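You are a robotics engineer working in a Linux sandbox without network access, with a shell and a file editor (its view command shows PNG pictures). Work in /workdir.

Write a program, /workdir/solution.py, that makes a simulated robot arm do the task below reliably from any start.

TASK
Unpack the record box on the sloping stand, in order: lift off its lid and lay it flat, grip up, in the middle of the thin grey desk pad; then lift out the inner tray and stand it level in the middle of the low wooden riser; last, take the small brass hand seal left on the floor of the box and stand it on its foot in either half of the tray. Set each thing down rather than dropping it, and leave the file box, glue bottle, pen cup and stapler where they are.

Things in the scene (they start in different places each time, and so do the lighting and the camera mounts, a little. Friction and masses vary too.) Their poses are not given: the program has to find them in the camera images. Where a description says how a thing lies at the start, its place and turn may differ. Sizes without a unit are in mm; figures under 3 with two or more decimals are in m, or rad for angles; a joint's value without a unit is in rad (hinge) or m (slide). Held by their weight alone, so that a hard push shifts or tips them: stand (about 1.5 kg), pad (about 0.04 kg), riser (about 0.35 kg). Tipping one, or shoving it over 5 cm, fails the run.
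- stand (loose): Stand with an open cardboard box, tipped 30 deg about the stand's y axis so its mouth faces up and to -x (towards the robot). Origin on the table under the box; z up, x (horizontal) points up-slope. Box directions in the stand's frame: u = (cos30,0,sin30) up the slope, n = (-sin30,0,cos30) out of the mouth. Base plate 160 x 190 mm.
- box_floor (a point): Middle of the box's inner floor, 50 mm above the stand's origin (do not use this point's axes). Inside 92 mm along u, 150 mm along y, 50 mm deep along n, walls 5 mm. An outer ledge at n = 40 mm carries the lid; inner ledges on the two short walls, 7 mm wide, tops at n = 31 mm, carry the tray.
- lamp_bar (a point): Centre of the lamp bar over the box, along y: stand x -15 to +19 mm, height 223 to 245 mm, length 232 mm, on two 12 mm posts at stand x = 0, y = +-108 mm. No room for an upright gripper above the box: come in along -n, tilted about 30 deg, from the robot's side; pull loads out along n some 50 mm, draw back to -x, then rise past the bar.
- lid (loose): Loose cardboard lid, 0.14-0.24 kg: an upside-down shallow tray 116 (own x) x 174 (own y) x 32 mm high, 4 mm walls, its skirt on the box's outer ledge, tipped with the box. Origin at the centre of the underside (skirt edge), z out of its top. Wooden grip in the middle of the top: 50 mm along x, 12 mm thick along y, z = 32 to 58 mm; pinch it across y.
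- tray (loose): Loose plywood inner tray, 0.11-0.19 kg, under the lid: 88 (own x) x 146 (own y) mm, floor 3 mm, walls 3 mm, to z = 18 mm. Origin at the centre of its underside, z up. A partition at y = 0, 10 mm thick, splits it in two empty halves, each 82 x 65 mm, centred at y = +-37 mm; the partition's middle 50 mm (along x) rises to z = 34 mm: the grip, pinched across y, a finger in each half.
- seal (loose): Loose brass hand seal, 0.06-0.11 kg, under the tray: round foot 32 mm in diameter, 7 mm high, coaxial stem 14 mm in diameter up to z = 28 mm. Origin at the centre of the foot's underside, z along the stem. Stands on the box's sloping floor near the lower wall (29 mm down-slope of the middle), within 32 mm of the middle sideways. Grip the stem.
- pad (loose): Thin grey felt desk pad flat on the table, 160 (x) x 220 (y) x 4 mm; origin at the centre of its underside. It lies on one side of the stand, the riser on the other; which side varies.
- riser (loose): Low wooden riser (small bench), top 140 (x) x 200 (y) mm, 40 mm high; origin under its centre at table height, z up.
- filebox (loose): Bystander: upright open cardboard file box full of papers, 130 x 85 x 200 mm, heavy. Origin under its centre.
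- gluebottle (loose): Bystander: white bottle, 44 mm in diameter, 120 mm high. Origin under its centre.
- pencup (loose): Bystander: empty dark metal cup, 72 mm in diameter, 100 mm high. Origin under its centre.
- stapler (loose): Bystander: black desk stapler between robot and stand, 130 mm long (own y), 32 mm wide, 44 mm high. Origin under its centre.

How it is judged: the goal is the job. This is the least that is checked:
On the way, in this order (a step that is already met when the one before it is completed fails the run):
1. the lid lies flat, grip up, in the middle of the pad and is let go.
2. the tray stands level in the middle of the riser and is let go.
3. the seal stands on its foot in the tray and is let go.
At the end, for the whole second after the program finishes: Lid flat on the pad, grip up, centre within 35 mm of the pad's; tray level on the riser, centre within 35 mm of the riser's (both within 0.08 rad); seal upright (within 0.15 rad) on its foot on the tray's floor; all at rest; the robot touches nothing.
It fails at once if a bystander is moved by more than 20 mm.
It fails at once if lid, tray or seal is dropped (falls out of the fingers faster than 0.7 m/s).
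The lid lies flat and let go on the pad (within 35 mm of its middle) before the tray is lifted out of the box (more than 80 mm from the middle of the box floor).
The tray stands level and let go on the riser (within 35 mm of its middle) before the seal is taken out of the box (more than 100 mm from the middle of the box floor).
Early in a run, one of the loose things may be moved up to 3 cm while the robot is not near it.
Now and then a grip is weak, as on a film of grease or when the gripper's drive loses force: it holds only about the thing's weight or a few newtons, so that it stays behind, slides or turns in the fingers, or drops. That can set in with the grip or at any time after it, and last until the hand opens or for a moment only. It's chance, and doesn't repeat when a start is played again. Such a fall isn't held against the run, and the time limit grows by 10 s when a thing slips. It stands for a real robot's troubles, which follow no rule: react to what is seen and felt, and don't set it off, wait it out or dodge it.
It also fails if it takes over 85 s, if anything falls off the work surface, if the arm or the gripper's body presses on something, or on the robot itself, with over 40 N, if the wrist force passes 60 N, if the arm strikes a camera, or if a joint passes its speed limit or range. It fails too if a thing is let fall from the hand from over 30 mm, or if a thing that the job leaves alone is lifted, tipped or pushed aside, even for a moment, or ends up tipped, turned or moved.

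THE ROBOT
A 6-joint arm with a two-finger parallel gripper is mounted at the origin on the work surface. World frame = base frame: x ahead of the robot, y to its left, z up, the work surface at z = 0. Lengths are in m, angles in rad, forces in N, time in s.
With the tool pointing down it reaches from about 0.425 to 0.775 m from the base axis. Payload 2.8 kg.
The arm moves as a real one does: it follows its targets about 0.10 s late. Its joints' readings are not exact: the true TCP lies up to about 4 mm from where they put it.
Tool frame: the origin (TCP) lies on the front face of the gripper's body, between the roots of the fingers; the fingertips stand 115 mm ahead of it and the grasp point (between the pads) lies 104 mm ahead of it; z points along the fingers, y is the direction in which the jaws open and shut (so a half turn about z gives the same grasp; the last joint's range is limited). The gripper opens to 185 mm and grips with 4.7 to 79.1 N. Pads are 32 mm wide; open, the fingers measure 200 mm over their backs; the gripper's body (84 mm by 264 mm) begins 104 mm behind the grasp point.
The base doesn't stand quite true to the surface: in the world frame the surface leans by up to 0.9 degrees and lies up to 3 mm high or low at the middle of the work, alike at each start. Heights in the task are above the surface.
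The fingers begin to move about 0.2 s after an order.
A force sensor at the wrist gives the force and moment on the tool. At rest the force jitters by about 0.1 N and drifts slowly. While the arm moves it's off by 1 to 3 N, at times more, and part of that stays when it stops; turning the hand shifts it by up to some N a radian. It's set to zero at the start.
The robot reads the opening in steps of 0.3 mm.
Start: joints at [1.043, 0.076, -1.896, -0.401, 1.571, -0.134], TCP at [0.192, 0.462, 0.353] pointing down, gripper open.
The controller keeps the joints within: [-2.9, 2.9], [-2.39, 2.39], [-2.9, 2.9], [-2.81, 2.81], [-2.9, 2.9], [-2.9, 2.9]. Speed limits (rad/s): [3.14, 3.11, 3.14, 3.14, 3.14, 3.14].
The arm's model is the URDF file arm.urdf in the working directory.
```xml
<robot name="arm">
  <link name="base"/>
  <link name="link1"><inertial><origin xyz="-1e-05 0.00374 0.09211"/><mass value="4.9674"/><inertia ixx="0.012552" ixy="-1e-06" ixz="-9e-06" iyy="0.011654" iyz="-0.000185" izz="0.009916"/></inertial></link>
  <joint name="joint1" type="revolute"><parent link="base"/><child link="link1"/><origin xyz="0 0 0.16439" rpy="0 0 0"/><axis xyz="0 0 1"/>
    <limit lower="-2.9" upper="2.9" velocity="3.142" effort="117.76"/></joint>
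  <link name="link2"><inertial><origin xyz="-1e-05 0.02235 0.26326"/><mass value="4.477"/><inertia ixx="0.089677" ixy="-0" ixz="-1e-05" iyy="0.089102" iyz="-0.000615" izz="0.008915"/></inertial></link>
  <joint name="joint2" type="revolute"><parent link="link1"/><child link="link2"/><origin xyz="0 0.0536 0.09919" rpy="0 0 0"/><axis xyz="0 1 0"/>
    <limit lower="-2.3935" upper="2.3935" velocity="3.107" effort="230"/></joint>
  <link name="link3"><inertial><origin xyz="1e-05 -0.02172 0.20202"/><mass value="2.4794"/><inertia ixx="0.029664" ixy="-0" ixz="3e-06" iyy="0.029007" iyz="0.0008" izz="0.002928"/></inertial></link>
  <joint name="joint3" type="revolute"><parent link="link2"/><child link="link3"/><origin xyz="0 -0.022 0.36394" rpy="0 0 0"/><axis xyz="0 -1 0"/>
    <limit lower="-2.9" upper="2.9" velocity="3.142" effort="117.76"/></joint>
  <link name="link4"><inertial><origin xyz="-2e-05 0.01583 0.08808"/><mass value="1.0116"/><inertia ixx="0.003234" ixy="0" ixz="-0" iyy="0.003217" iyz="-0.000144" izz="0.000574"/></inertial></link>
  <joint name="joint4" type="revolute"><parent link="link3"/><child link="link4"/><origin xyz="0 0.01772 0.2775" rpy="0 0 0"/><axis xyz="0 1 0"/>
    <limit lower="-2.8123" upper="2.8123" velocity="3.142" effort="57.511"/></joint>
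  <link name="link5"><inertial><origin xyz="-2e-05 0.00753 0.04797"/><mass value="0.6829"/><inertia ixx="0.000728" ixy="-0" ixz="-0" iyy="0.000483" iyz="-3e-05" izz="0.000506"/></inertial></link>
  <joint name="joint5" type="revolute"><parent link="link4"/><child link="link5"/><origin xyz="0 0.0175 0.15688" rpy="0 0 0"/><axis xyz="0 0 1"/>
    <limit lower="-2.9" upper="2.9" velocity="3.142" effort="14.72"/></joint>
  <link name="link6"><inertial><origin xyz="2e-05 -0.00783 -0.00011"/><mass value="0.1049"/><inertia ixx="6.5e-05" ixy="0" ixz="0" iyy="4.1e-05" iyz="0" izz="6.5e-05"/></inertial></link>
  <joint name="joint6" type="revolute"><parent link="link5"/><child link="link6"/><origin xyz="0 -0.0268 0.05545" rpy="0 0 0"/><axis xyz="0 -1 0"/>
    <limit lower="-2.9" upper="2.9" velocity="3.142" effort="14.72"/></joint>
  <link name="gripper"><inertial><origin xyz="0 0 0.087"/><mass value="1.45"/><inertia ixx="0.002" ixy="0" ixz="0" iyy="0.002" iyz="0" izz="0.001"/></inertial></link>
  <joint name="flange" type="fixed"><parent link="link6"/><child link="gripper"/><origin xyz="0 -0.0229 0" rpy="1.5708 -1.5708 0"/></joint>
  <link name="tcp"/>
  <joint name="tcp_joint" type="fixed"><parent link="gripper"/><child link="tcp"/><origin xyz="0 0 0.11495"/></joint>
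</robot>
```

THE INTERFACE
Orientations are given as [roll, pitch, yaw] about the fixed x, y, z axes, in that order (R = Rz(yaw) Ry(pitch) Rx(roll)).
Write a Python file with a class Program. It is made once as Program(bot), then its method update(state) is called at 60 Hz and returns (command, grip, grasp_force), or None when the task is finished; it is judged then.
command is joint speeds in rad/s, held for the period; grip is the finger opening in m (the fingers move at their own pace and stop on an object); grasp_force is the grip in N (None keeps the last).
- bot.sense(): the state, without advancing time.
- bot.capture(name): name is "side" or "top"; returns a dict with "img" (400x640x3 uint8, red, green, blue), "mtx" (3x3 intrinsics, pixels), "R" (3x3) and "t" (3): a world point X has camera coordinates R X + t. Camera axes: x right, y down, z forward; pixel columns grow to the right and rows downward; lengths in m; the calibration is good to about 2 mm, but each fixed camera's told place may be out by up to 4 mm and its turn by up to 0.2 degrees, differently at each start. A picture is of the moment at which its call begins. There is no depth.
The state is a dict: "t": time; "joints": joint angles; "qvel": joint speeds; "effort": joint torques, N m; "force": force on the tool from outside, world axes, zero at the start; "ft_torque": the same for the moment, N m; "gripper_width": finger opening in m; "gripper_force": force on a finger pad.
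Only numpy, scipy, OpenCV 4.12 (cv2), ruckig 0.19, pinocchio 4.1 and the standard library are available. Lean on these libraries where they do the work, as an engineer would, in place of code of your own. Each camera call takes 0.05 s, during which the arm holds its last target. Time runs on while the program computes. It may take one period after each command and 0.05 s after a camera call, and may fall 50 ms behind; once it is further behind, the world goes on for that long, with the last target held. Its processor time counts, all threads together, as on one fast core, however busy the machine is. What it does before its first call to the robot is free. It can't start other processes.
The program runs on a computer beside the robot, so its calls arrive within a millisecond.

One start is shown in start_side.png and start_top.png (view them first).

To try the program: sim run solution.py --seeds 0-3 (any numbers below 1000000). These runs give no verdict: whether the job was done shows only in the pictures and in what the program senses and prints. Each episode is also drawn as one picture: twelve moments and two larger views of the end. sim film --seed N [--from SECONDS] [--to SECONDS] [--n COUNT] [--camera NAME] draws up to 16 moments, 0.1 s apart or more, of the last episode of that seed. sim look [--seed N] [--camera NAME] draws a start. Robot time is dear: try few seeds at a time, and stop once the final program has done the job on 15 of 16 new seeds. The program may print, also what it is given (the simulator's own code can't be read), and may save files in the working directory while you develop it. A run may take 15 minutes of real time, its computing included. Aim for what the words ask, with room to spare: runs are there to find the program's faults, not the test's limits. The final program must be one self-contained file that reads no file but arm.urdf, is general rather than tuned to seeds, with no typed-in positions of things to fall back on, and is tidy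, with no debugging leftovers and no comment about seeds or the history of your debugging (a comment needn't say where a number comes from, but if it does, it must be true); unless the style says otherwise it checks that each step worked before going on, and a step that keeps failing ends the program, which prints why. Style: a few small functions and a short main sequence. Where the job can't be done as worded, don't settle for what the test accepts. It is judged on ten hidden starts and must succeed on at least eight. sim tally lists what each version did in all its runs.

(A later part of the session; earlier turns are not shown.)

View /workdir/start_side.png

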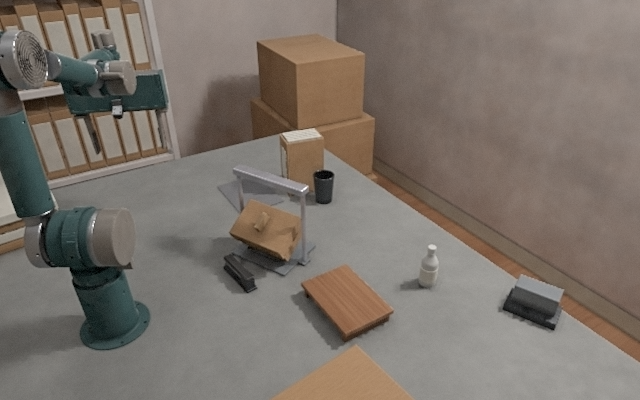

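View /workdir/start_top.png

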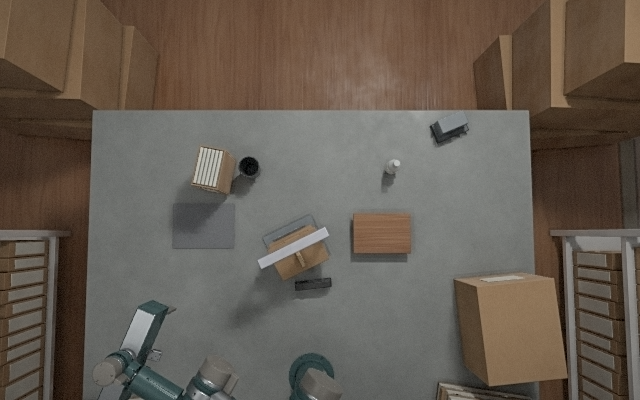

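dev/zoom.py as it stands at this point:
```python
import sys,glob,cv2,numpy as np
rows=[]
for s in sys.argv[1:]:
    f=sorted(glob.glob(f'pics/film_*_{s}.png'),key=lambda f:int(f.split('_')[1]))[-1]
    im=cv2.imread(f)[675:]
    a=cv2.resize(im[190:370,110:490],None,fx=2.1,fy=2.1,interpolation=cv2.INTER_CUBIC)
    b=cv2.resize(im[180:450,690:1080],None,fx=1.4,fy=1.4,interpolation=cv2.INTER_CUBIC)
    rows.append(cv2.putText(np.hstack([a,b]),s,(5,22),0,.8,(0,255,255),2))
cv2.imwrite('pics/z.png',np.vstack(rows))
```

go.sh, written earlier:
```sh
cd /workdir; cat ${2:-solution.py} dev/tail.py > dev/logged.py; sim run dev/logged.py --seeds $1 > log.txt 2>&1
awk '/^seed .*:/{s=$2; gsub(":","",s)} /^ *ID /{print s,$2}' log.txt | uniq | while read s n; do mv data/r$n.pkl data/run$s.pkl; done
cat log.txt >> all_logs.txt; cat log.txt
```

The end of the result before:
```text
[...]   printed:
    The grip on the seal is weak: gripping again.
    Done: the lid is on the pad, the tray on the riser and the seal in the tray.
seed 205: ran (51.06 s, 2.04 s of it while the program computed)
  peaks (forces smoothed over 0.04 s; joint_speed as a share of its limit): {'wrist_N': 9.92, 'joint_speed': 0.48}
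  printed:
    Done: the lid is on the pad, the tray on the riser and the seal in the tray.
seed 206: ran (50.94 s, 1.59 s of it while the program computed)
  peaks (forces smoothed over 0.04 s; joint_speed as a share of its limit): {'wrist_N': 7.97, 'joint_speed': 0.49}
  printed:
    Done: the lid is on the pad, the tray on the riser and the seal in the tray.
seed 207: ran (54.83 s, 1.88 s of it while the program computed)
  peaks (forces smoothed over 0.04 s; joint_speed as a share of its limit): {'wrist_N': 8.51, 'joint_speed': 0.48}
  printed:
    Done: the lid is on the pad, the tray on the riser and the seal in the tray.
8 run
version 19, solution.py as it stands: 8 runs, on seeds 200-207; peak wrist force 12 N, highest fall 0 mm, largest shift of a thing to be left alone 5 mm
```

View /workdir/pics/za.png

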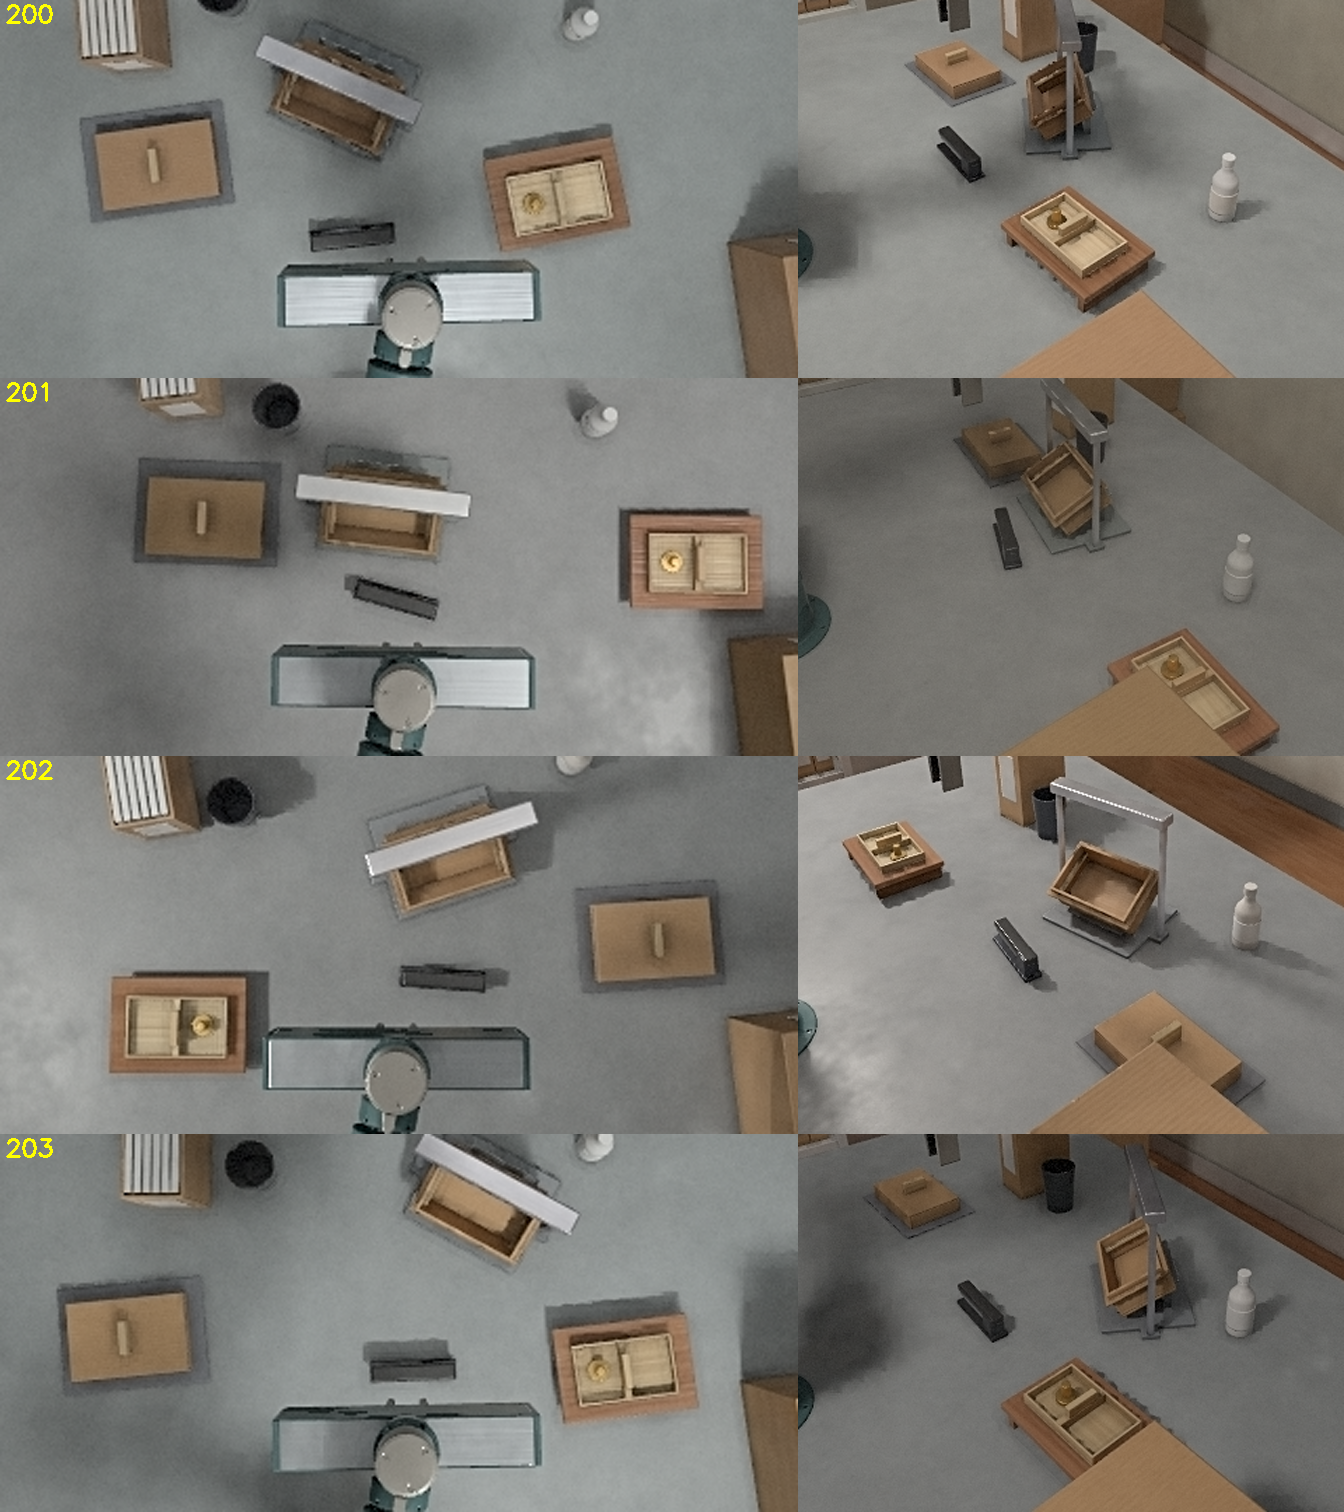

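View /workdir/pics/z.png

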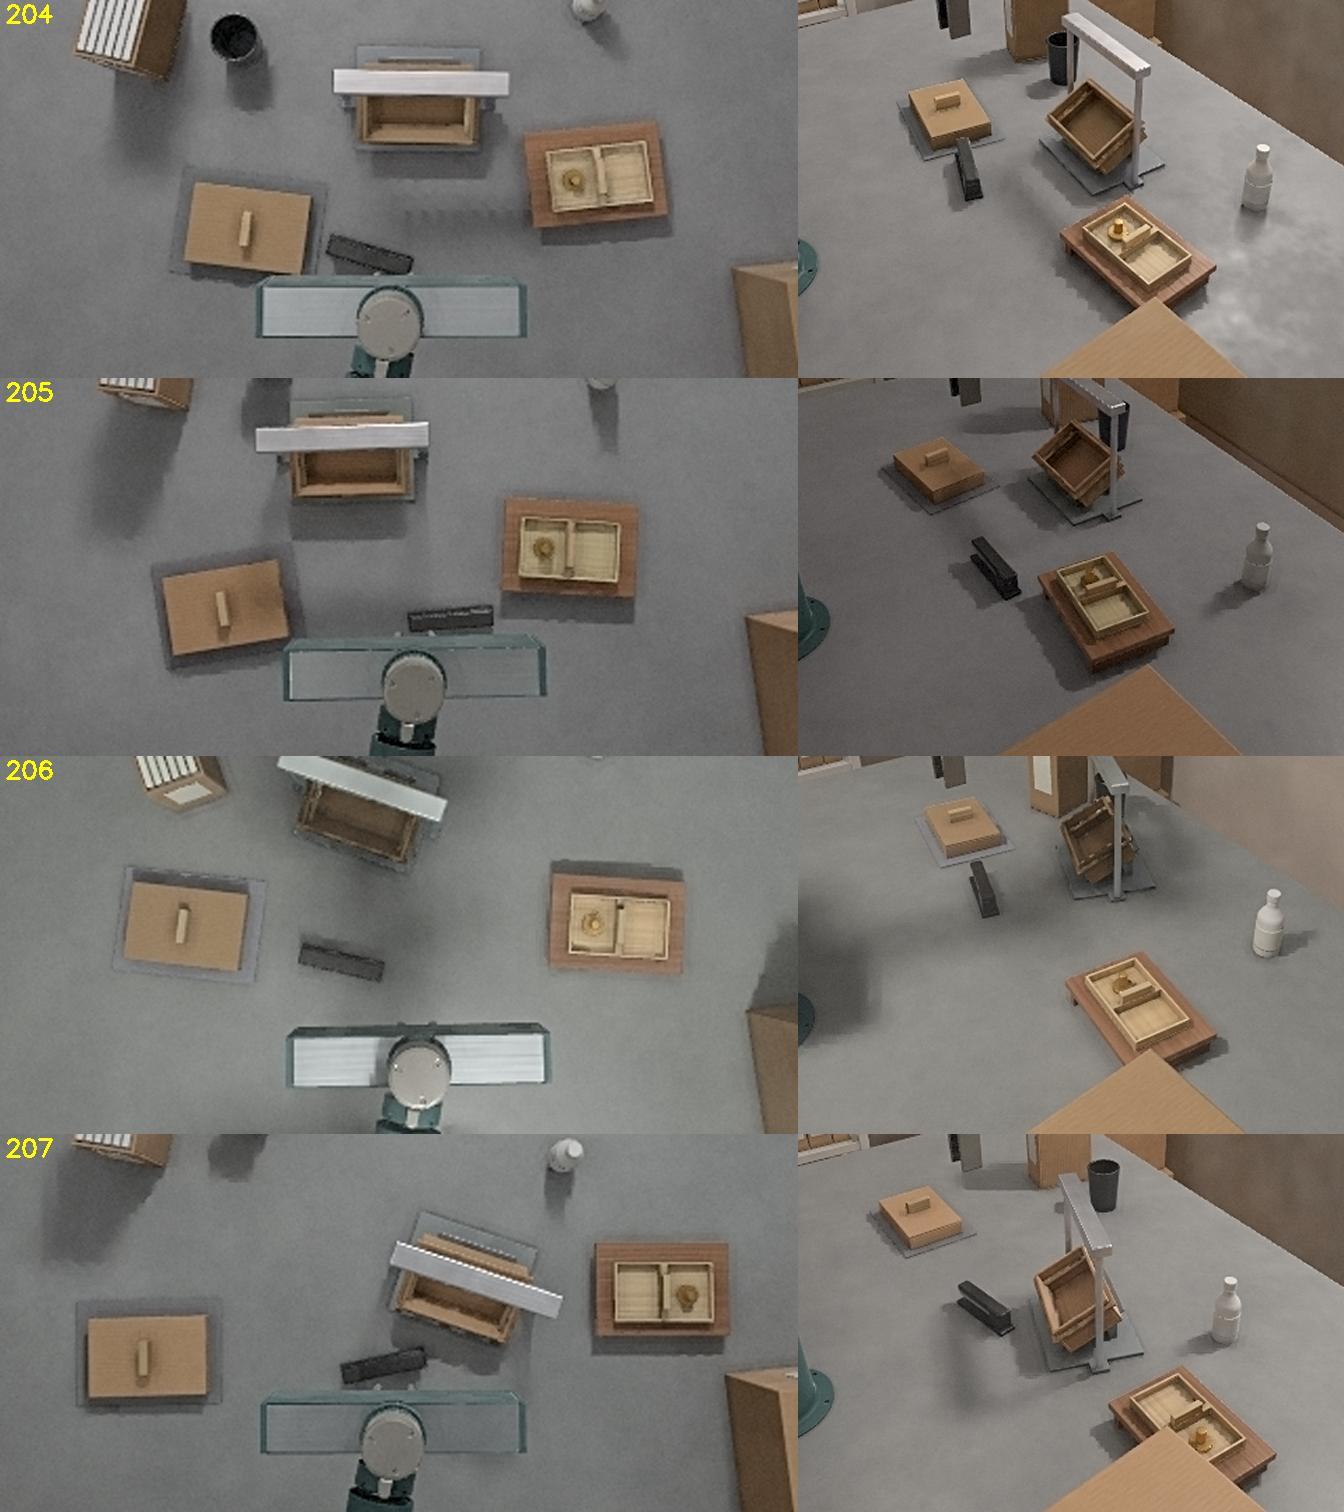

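```bash
cd /workdir && sim run solution.py --seeds 208-215 | tee final2.txt | grep -v drawn; sim tally | tail -1; python3 dev/zoom.py 208 209 210 211; cp pics/z.png pics/za.png; python3 dev/zoom.py 212 213 214 215; cp $(sim film --seed 201 --from 43.5 --to 47 --n 8 --camera side | awk '{print $2}') pics/slip.png
```

View /workdir/pics/za.png

View /workdir/pics/z.png

View /workdir/pics/slip.png

```text
seed 208: ran (50.05 s, 2.2 s of it while the program computed)
  peaks (forces smoothed over 0.04 s; joint_speed as a share of its limit): {'wrist_N': 10.01, 'joint_speed': 0.49}
  printed:
    Done: the lid is on the pad, the tray on the riser and the seal in the tray.
seed 209: ran (54.55 s, 1.9 s of it while the program computed)
  peaks (forces smoothed over 0.04 s; joint_speed as a share of its limit): {'wrist_N': 7.97, 'joint_speed': 0.48}
  printed:
    Done: the lid is on the pad, the tray on the riser and the seal in the tray.
seed 210: ran (53.58 s, 2.62 s of it while the program computed)
  peaks (forces smoothed over 0.04 s; joint_speed as a share of its limit): {'wrist_N': 7.62, 'joint_speed': 0.48}
  printed:
    Done: the lid is on the pad, the tray on the riser and the seal in the tray.
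seed 211: ran (50.59 s, 2.09 s of it while the program computed)
  peaks (forces smoothed over 0.04 s; joint_speed as a share of its limit): {'wrist_N': 11.1, 'joint_speed': 0.48}
  printed:
    Done: the lid is on the pad, the tray on the riser and the seal in the tray.
seed 212: ran (60.33 s, 3.21 s of it while the program computed)
  peaks (forces smoothed over 0.04 s; joint_speed as a share of its limit): {'wrist_N': 9.83, 'joint_speed': 0.48}
  printed:
    At 9.5 s: the grip on the lid was failing, so it was put back.
    Done: the lid is on the pad, the tray on the riser and the seal in the tray.
seed 213: ran (52.08 s, 1.82 s of it while the program computed)
  peaks (forces smoothed over 0.04 s; joint_speed as a share of its limit): {'wrist_N': 8.91, 'joint_speed': 0.48}
  printed:
    The grip on the tray is weak: gripping again.
    Done: the lid is on the pad, the tray on the riser and the seal in the tray.
seed 214: ran (52.83 s, 2.77 s of it while the program computed)
  peaks (forces smoothed over 0.04 s; joint_speed as a share of its limit): {'wrist_N': 8.01, 'joint_speed': 0.49}
  printed:
    Done: the lid is on the pad, the tray on the riser and the seal in the tray.
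seed 215: ran (53.95 s, 2.18 s of it while the program computed)
  peaks (forces smoothed over 0.04 s; joint_speed as a share of its limit): {'wrist_N': 9.19, 'joint_speed': 0.48}
  printed:
    Done: the lid is on the pad, the tray on the riser and the seal in the tray.
8 run
version 19, solution.py as it stands: 16 runs, on seeds 200-215; peak wrist force 12 N, highest fall 2 mm, largest shift of a thing to be left alone 55 mm
```

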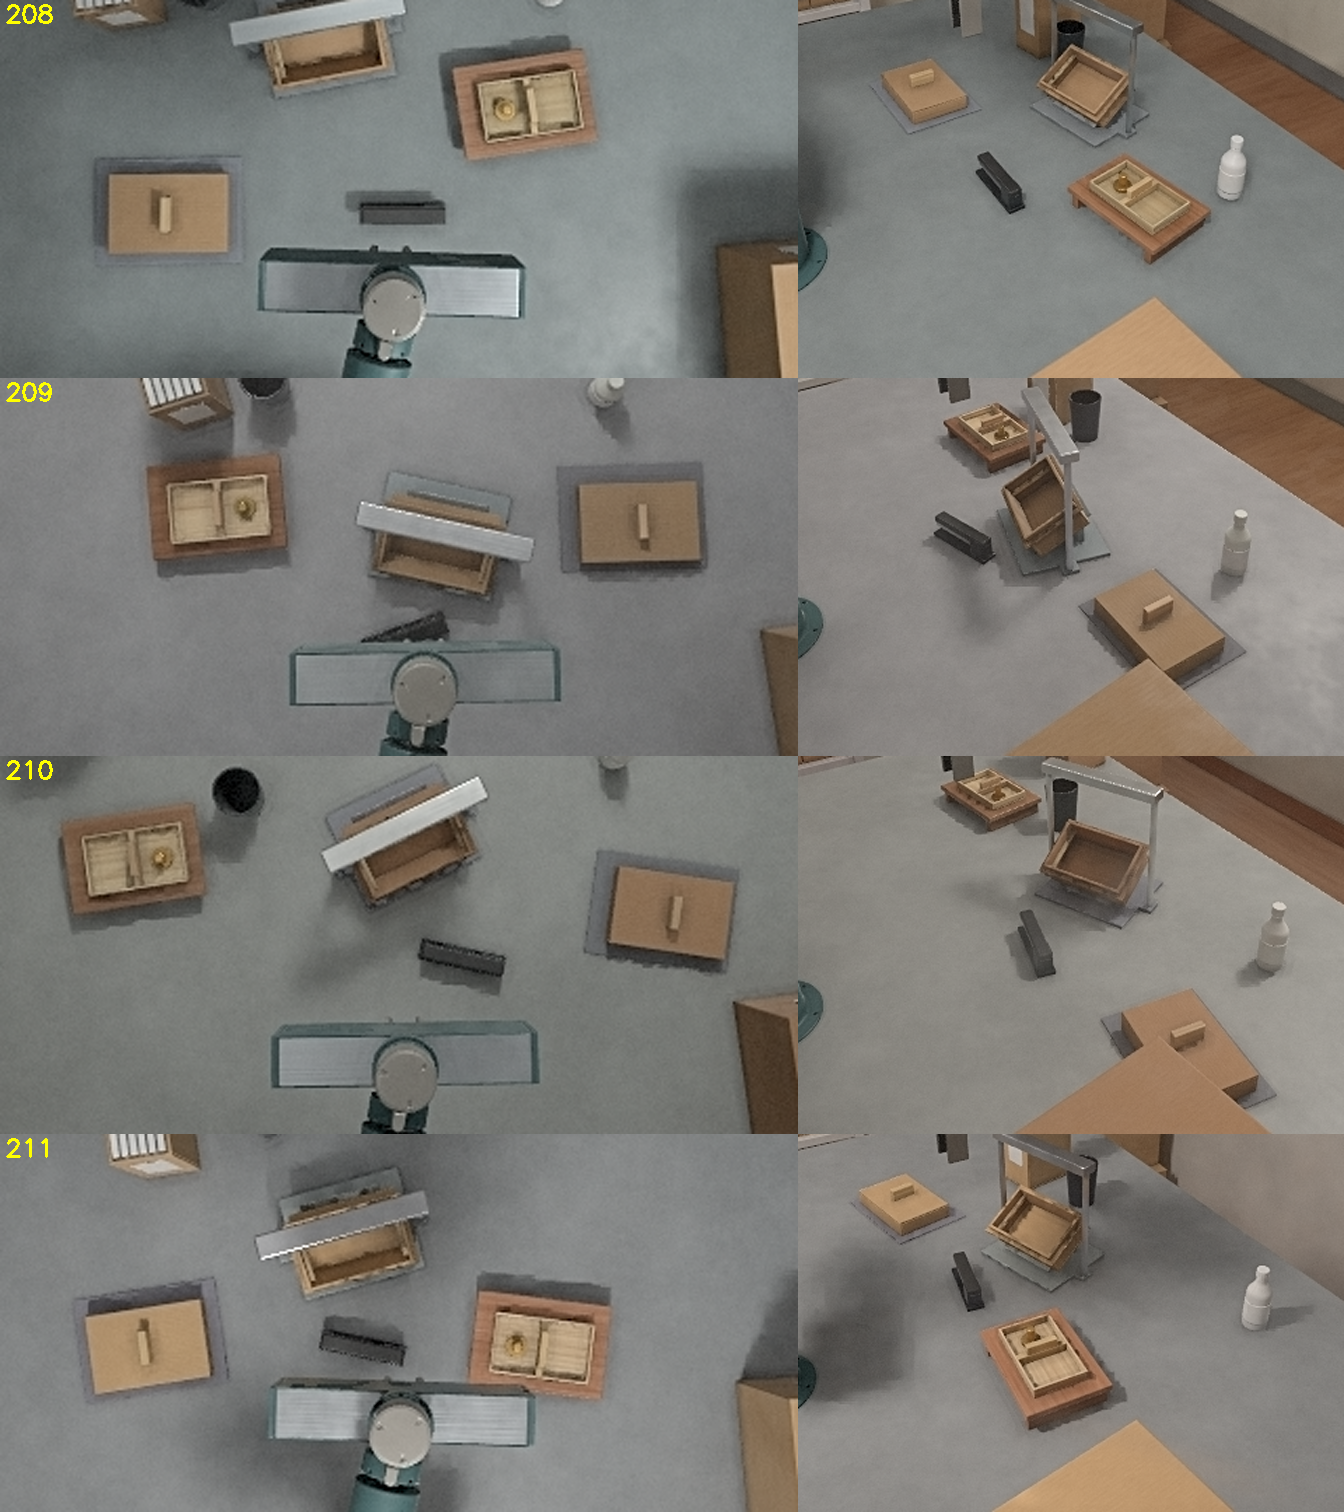

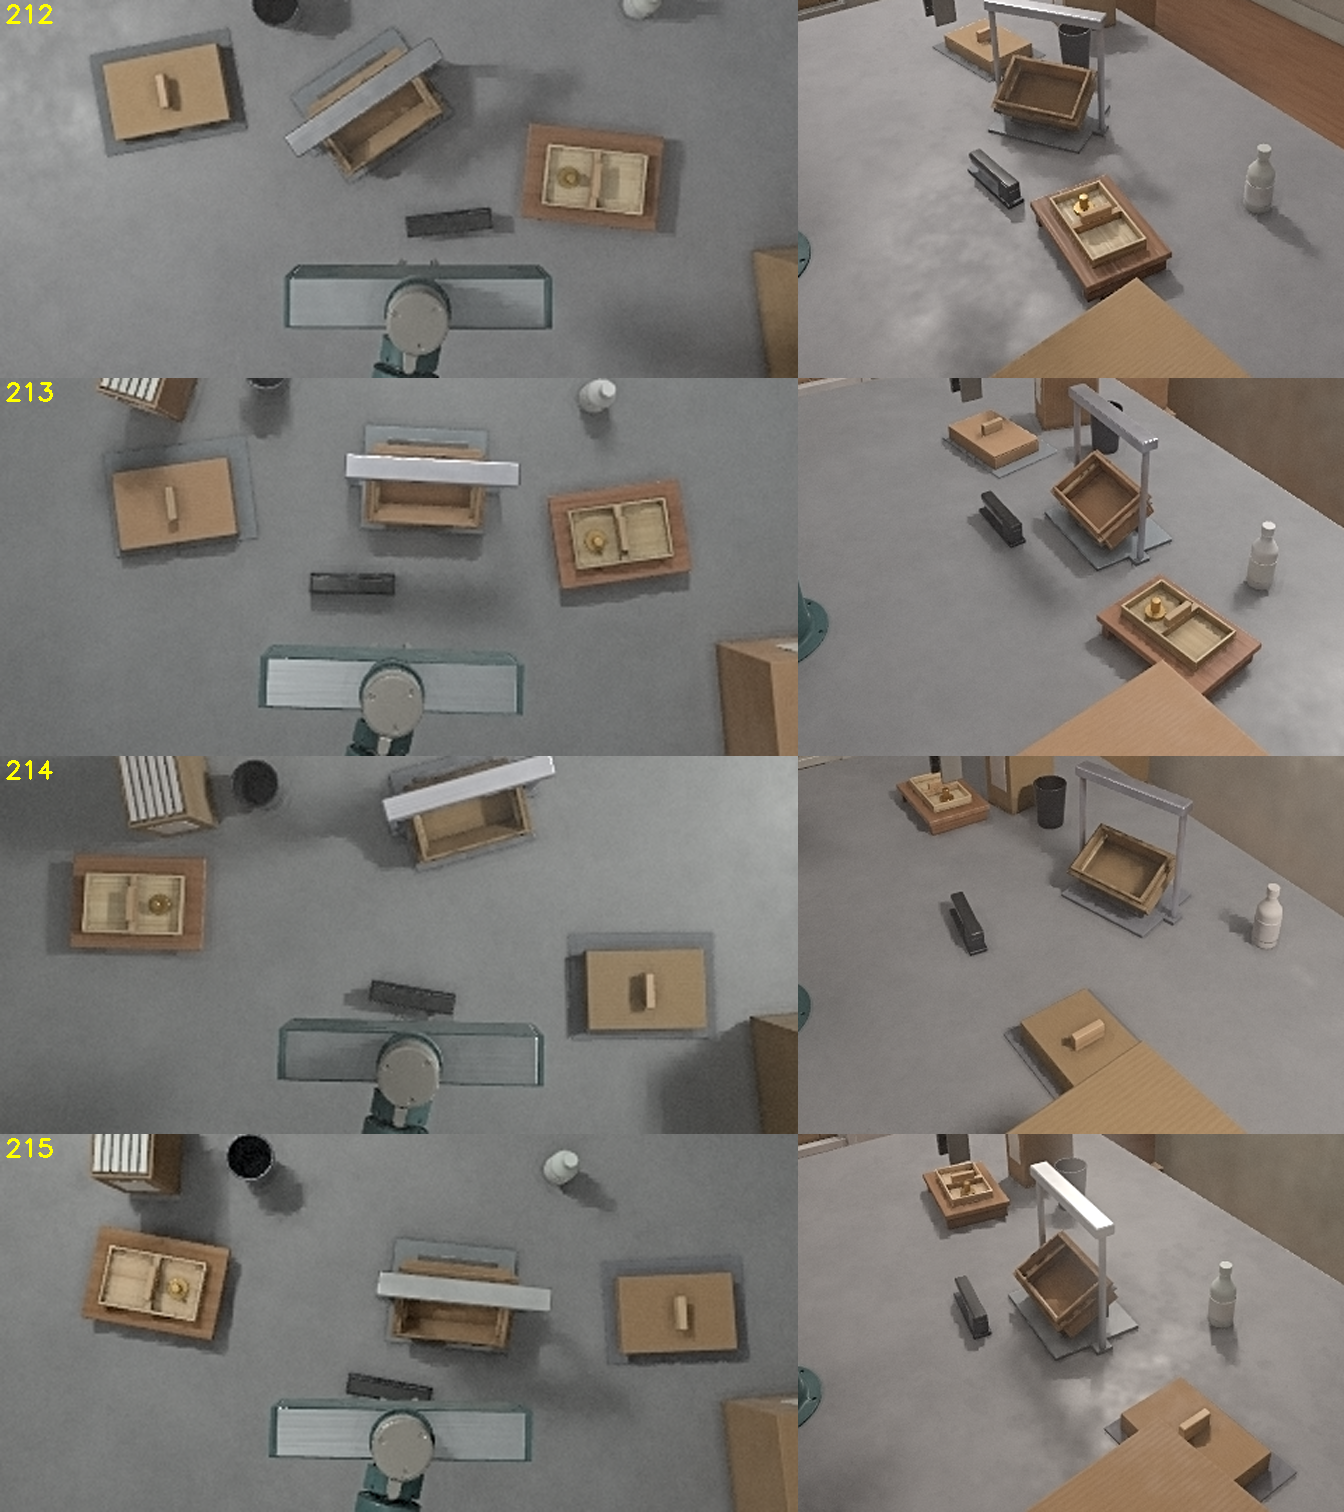

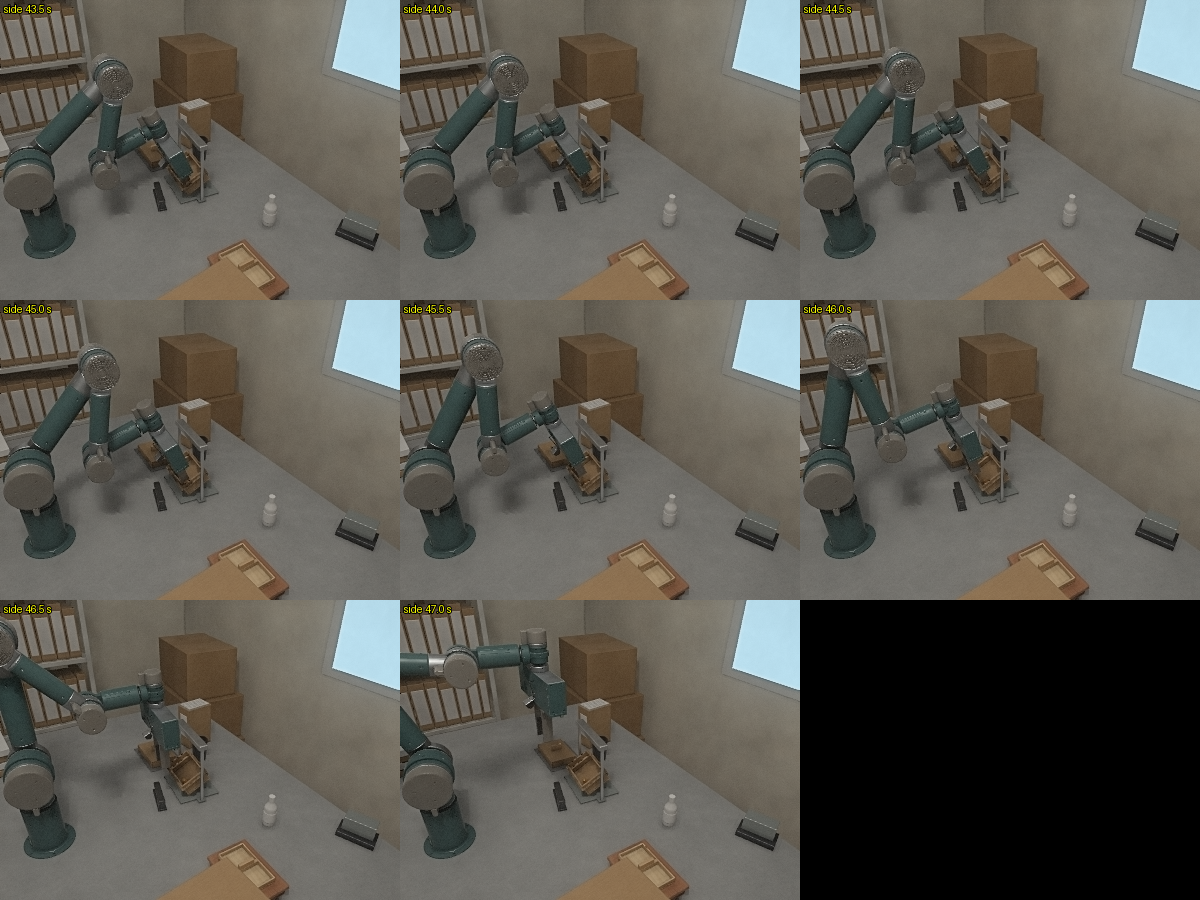

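```bash
cd /workdir && python3 - <<'E'
import cv2,glob,numpy as np,subprocess
T=[]
for s in range(208,216):
    f=subprocess.run(f'sim film --seed {s} --from 0 --to 100 --n 2 --camera top',shell=True,capture_output=True,text=True).stdout.split()[-1]
    im=cv2.imread(f); w=im.shape[1]//2 if im.shape[1]/im.shape[0]<3 else im.shape[0]*4//3
    a,b=im[:,:w].astype(float),im[:,w:2*w].astype(float); h=im.shape[0]
    d=np.clip(128+1.5*(b-a),0,255).astype(np.uint8)[int(h*.25):int(h*.8),int(w*.17):int(w*.83)]
    T.append(cv2.putText(cv2.resize(d,(600,375)),str(s),(5,22),0,.8,(0,255,255),2))
print(im.shape)
cv2.imwrite('pics/z.png',np.vstack([np.hstack(T[i:i+2]) for i in range(0,8,2)]))
E
```

View /workdir/pics/z.png

```text
(450, 1200, 3)
```

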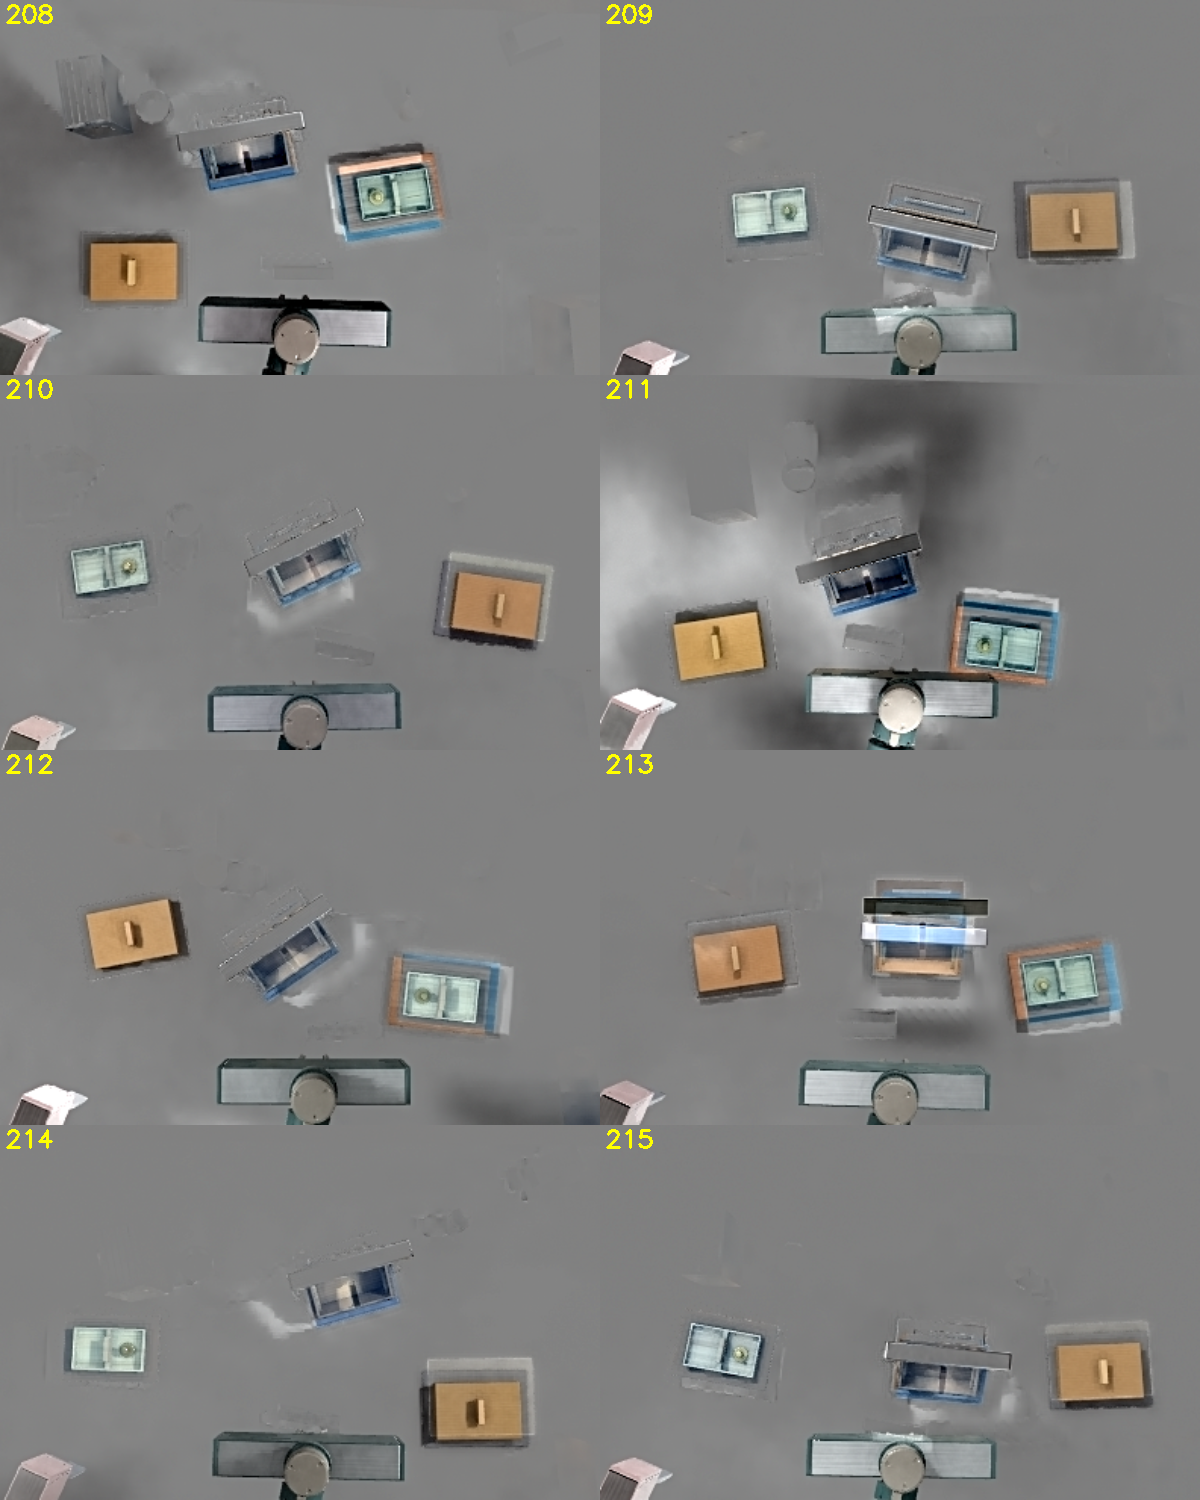

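```bash
cd /workdir && cp $(sim film --seed 213 --from 7 --to 13 --n 12 --camera side | awk '{print $2}') pics/slip.png
```

View /workdir/pics/slip.png

```bash
cd /workdir && cp pics/film_*_213.png pics/z2.png; ls pics/film_*_213.png
```

View /workdir/pics/z2.png

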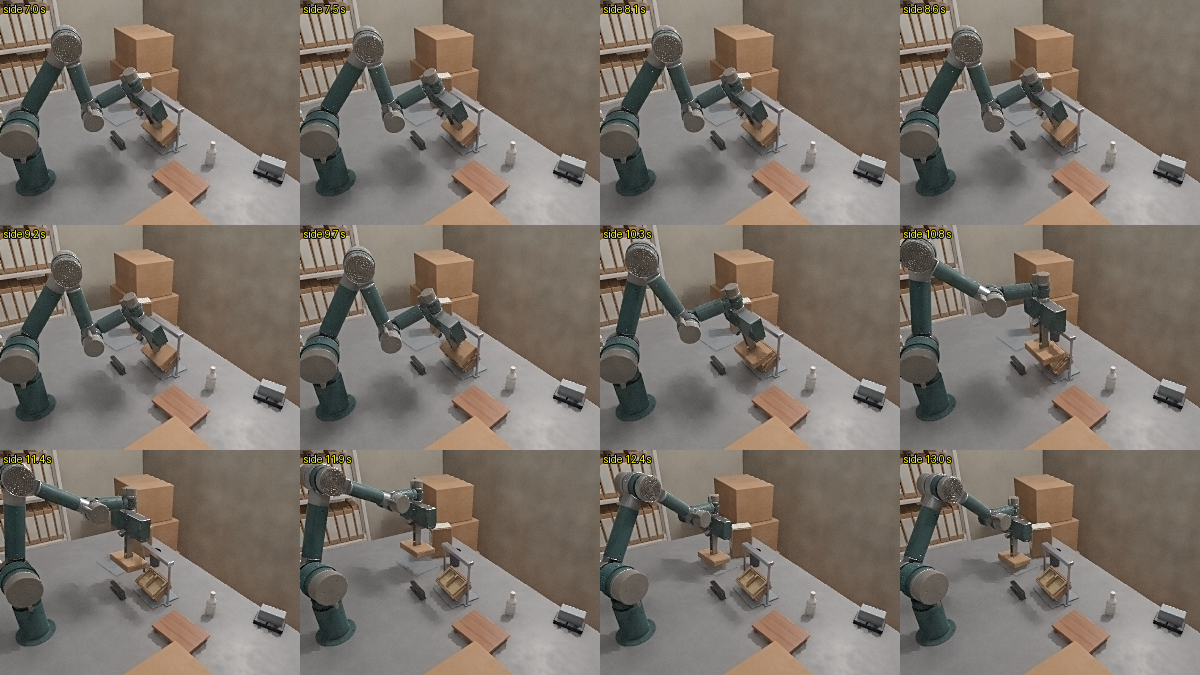

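```text
pics/film_135_213.png
```

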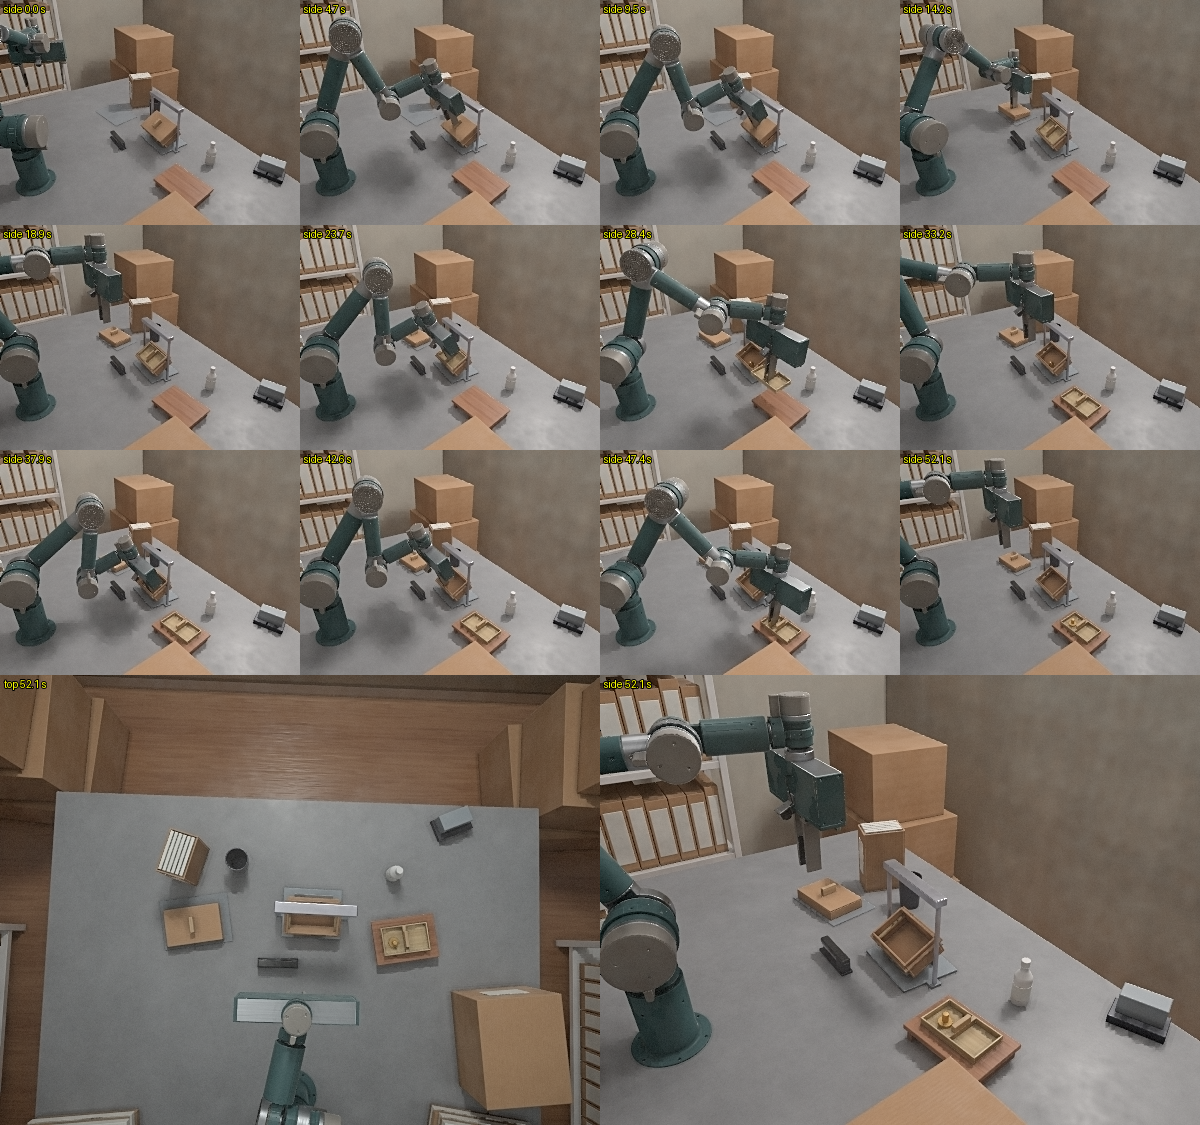

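```bash
cd /workdir && for c in side top; do cp $(sim film --seed 213 --from 8.6 --to 11.0 --n 4 --camera $c | awk '{print $2}') pics/f_$c.png; done; python3 - <<'E'
import cv2,subprocess,numpy as np
T=[]
for t in (8.5,8.9,9.3,9.7,10.0,10.2,10.4,10.6,10.8,11.0,11.3,11.9):
    f=subprocess.run(f'sim film --seed 213 --from {t} --to {t} --n 1 --camera side',shell=True,capture_output=True,text=True).stdout.split()[-1]
    im=cv2.imread(f); h,w=im.shape[:2]
    T.append(cv2.putText(cv2.resize(im[int(h*.36):int(h*.72),int(w*.37):int(w*.64)],(330,330),interpolation=cv2.INTER_CUBIC),str(t),(5,22),0,.8,(0,255,255),2))
print(im.shape)
cv2.imwrite('pics/z.png',np.vstack([np.hstack(T[i:i+4]) for i in range(0,12,4)]))
E
sh dev/go.sh 213 | grep -v -E "drawn|colour|fit (pad|riser|filebox)"; sim tally | tail -2
```

View /workdir/pics/z.png

```text
(450, 1200, 3)
seed 213: ran (50.36 s, 1.69 s of it while the program computed)
  peaks (forces smoothed over 0.04 s; joint_speed as a share of its limit): {'wrist_N': 7.64, 'joint_speed': 0.48}
  printed:
      0.1 fit stand S 0.602 [623.4 -49.8   0.2][0.  0.3 1. ]
      2.8 fit stand S 0.591 [622.2 -50.9   0.3][0.  0.6 1.2]
      2.8 fit stand S 0.602 [622.2 -50.    0.1][0.  0.6 1.1]
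      2.8 fit stand S 0.595 [622.1 -50.6   0.4][0.  0.5 1.5]
      2.8 grasp [-3.  0. 61.][0. 5. 0.] [-3.  0. 36.][0. 5. 0.] [-3.  0. 36.][0. 5. 0.] [-3.  0. 61.][0. 5. 0.]
      4.8 fit stand S 0.581 [622.2 -48.5  -1.5][0.  0.3 1.4]
      4.8 fit stand S 0.582 [622.2 -48.   -1.4][-0.   0.3  1.3]
      4.8 fit stand S 0.574 [622.2 -48.7  -1.5][0.  0.2 1.5]
      7.6 touch [ 0.5  0.  -0.9] 13.816 [0. 0. 0.]
      9.7 spot [527.1 329.5   5.1][ 0. -0. 10.]
     15.2 touch [-0. -0. -1.] 12.785 [ 0.229  0.255 -0.408]
     17.8 fit stand S 0.557 [622.  -50.   -0.7][-0.   0.5  1.2]
     17.8 fit stand S 0.568 [622.  -48.6  -0.6][-0.1  0.6  0.9]
     17.8 fit stand S 0.566 [621.2 -48.8  -0.3][-0.1  0.6  1.3]
     17.8 NUDGED pad [522.6 324.5   1.1][ 0.  -0.  11.2]
     17.8 fit lid S 0.860 [525.4 330.    7.6][ 0.  -0.   9.9]
     17.8 inplace lid [3.7 4.1 7.8][-0.   0.  -1.2]
     18.2 fit stand S 0.556 [621.9 -49.7  -0.7][-0.   0.5  1.2]
     18.2 fit stand S 0.562 [621.8 -48.7  -0.6][-0.1  0.5  1. ]
     18.2 fit stand S 0.567 [621.1 -49.   -0.2][-0.   0.5  1.4]
     18.2 NUDGED riser [ 497.8 -344.3   -1.9][0.  0.1 9.6]
     18.2 grasp [-4.  0. 44.][0. 5. 0.] [-4.  0. 10.][0. 5. 0.] [-4.  0. 10.][0. 5. 0.] [-4.  0. 44.][0. 5. 0.]
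     22.4 touch [ 0.5  0.  -0.9] 7.860 [ 0.229  0.255 -0.408]
     24.6 spot [ 497.8 -344.3   38.1][ 0.  -0.   9.6]
     29.7 touch [-0. -0. -1.] 13.033 [ 0.126 -0.058 -0.219]
     32.2 fit stand S 0.589 [622.6 -48.5  -0.7][-0.1  0.5  1. ]
     32.2 fit stand S 0.589 [622.4 -47.6  -0.7][-0.1  0.5  0.9]
     32.2 fit stand S 0.597 [621.9 -48.4  -0.2][-0.1  0.6  1.2]
     32.2 fit tray S 0.658 [ 494.  -344.3   39.5][-0.   0.   9.4]
     32.2 inplace tray [-3.8  0.  43.5][-0.  -0.1  0. ]
     32.7 fit stand S 0.592 [622.4 -48.7  -0.6][-0.1  0.5  1. ]
     32.7 fit stand S 0.592 [622.2 -48.   -0.5][-0.1  0.5  0.9]
     32.7 fit stand S 0.602 [621.7 -48.7  -0.1][-0.1  0.6  1.2]
     32.7 yellow 0.462 [596.9 -60.2  34.8][  0.  -29.7   0.9]
     32.7 grasp [10.  0. 73.][0. 5. 0.] [10.  0. 10.][0. 5. 0.] [ 3.  0. 10.][0. 5. 0.] [ 3.  0. 73.][0. 5. 0.]
     37.3 touch [ 0.5  0.  -0.9] 8.310 [ 0.126 -0.058 -0.219]
     38.7 touch [-0.9 -0.  -0.5] 7.861 [ 0.2   -0.057 -0.35 ]
     40.9 spot [ 487.8 -307.9   44.6][ 0.  -0.   9.6]
     46.2 touch [-0. -0. -1.] 16.311 [ 0.203 -0.207 -0.35 ]
     48.7 fit stand S 0.596 [622.4 -49.1  -0.4][-0.1  0.6  1. ]
     48.7 fit stand S 0.593 [622.3 -48.2  -0.4][-0.1  0.6  0.8]
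     48.7 fit stand S 0.608 [621.9 -49.1  -0. ][-0.1  0.6  1.2]
     48.7 yellow 0.560 [ 481.9 -308.9   44.4][ 0.  -0.   9.6]
     48.7 inplace seal [-6.  37.5  2.8][ 0. -0.  0.]
    Done: the lid is on the pad, the tray on the riser and the seal in the tray.
    ID 719397
1 run
version 18, dev/logged.py: 4 runs, on seeds 100,102-103,213; peak wrist force 11 N, highest fall 0 mm, largest shift of a thing to be left alone 5 mm
version 19, solution.py as it stands: 16 runs, on seeds 200-215; peak wrist force 12 N, highest fall 2 mm, largest shift of a thing to be left alone 55 mm
```

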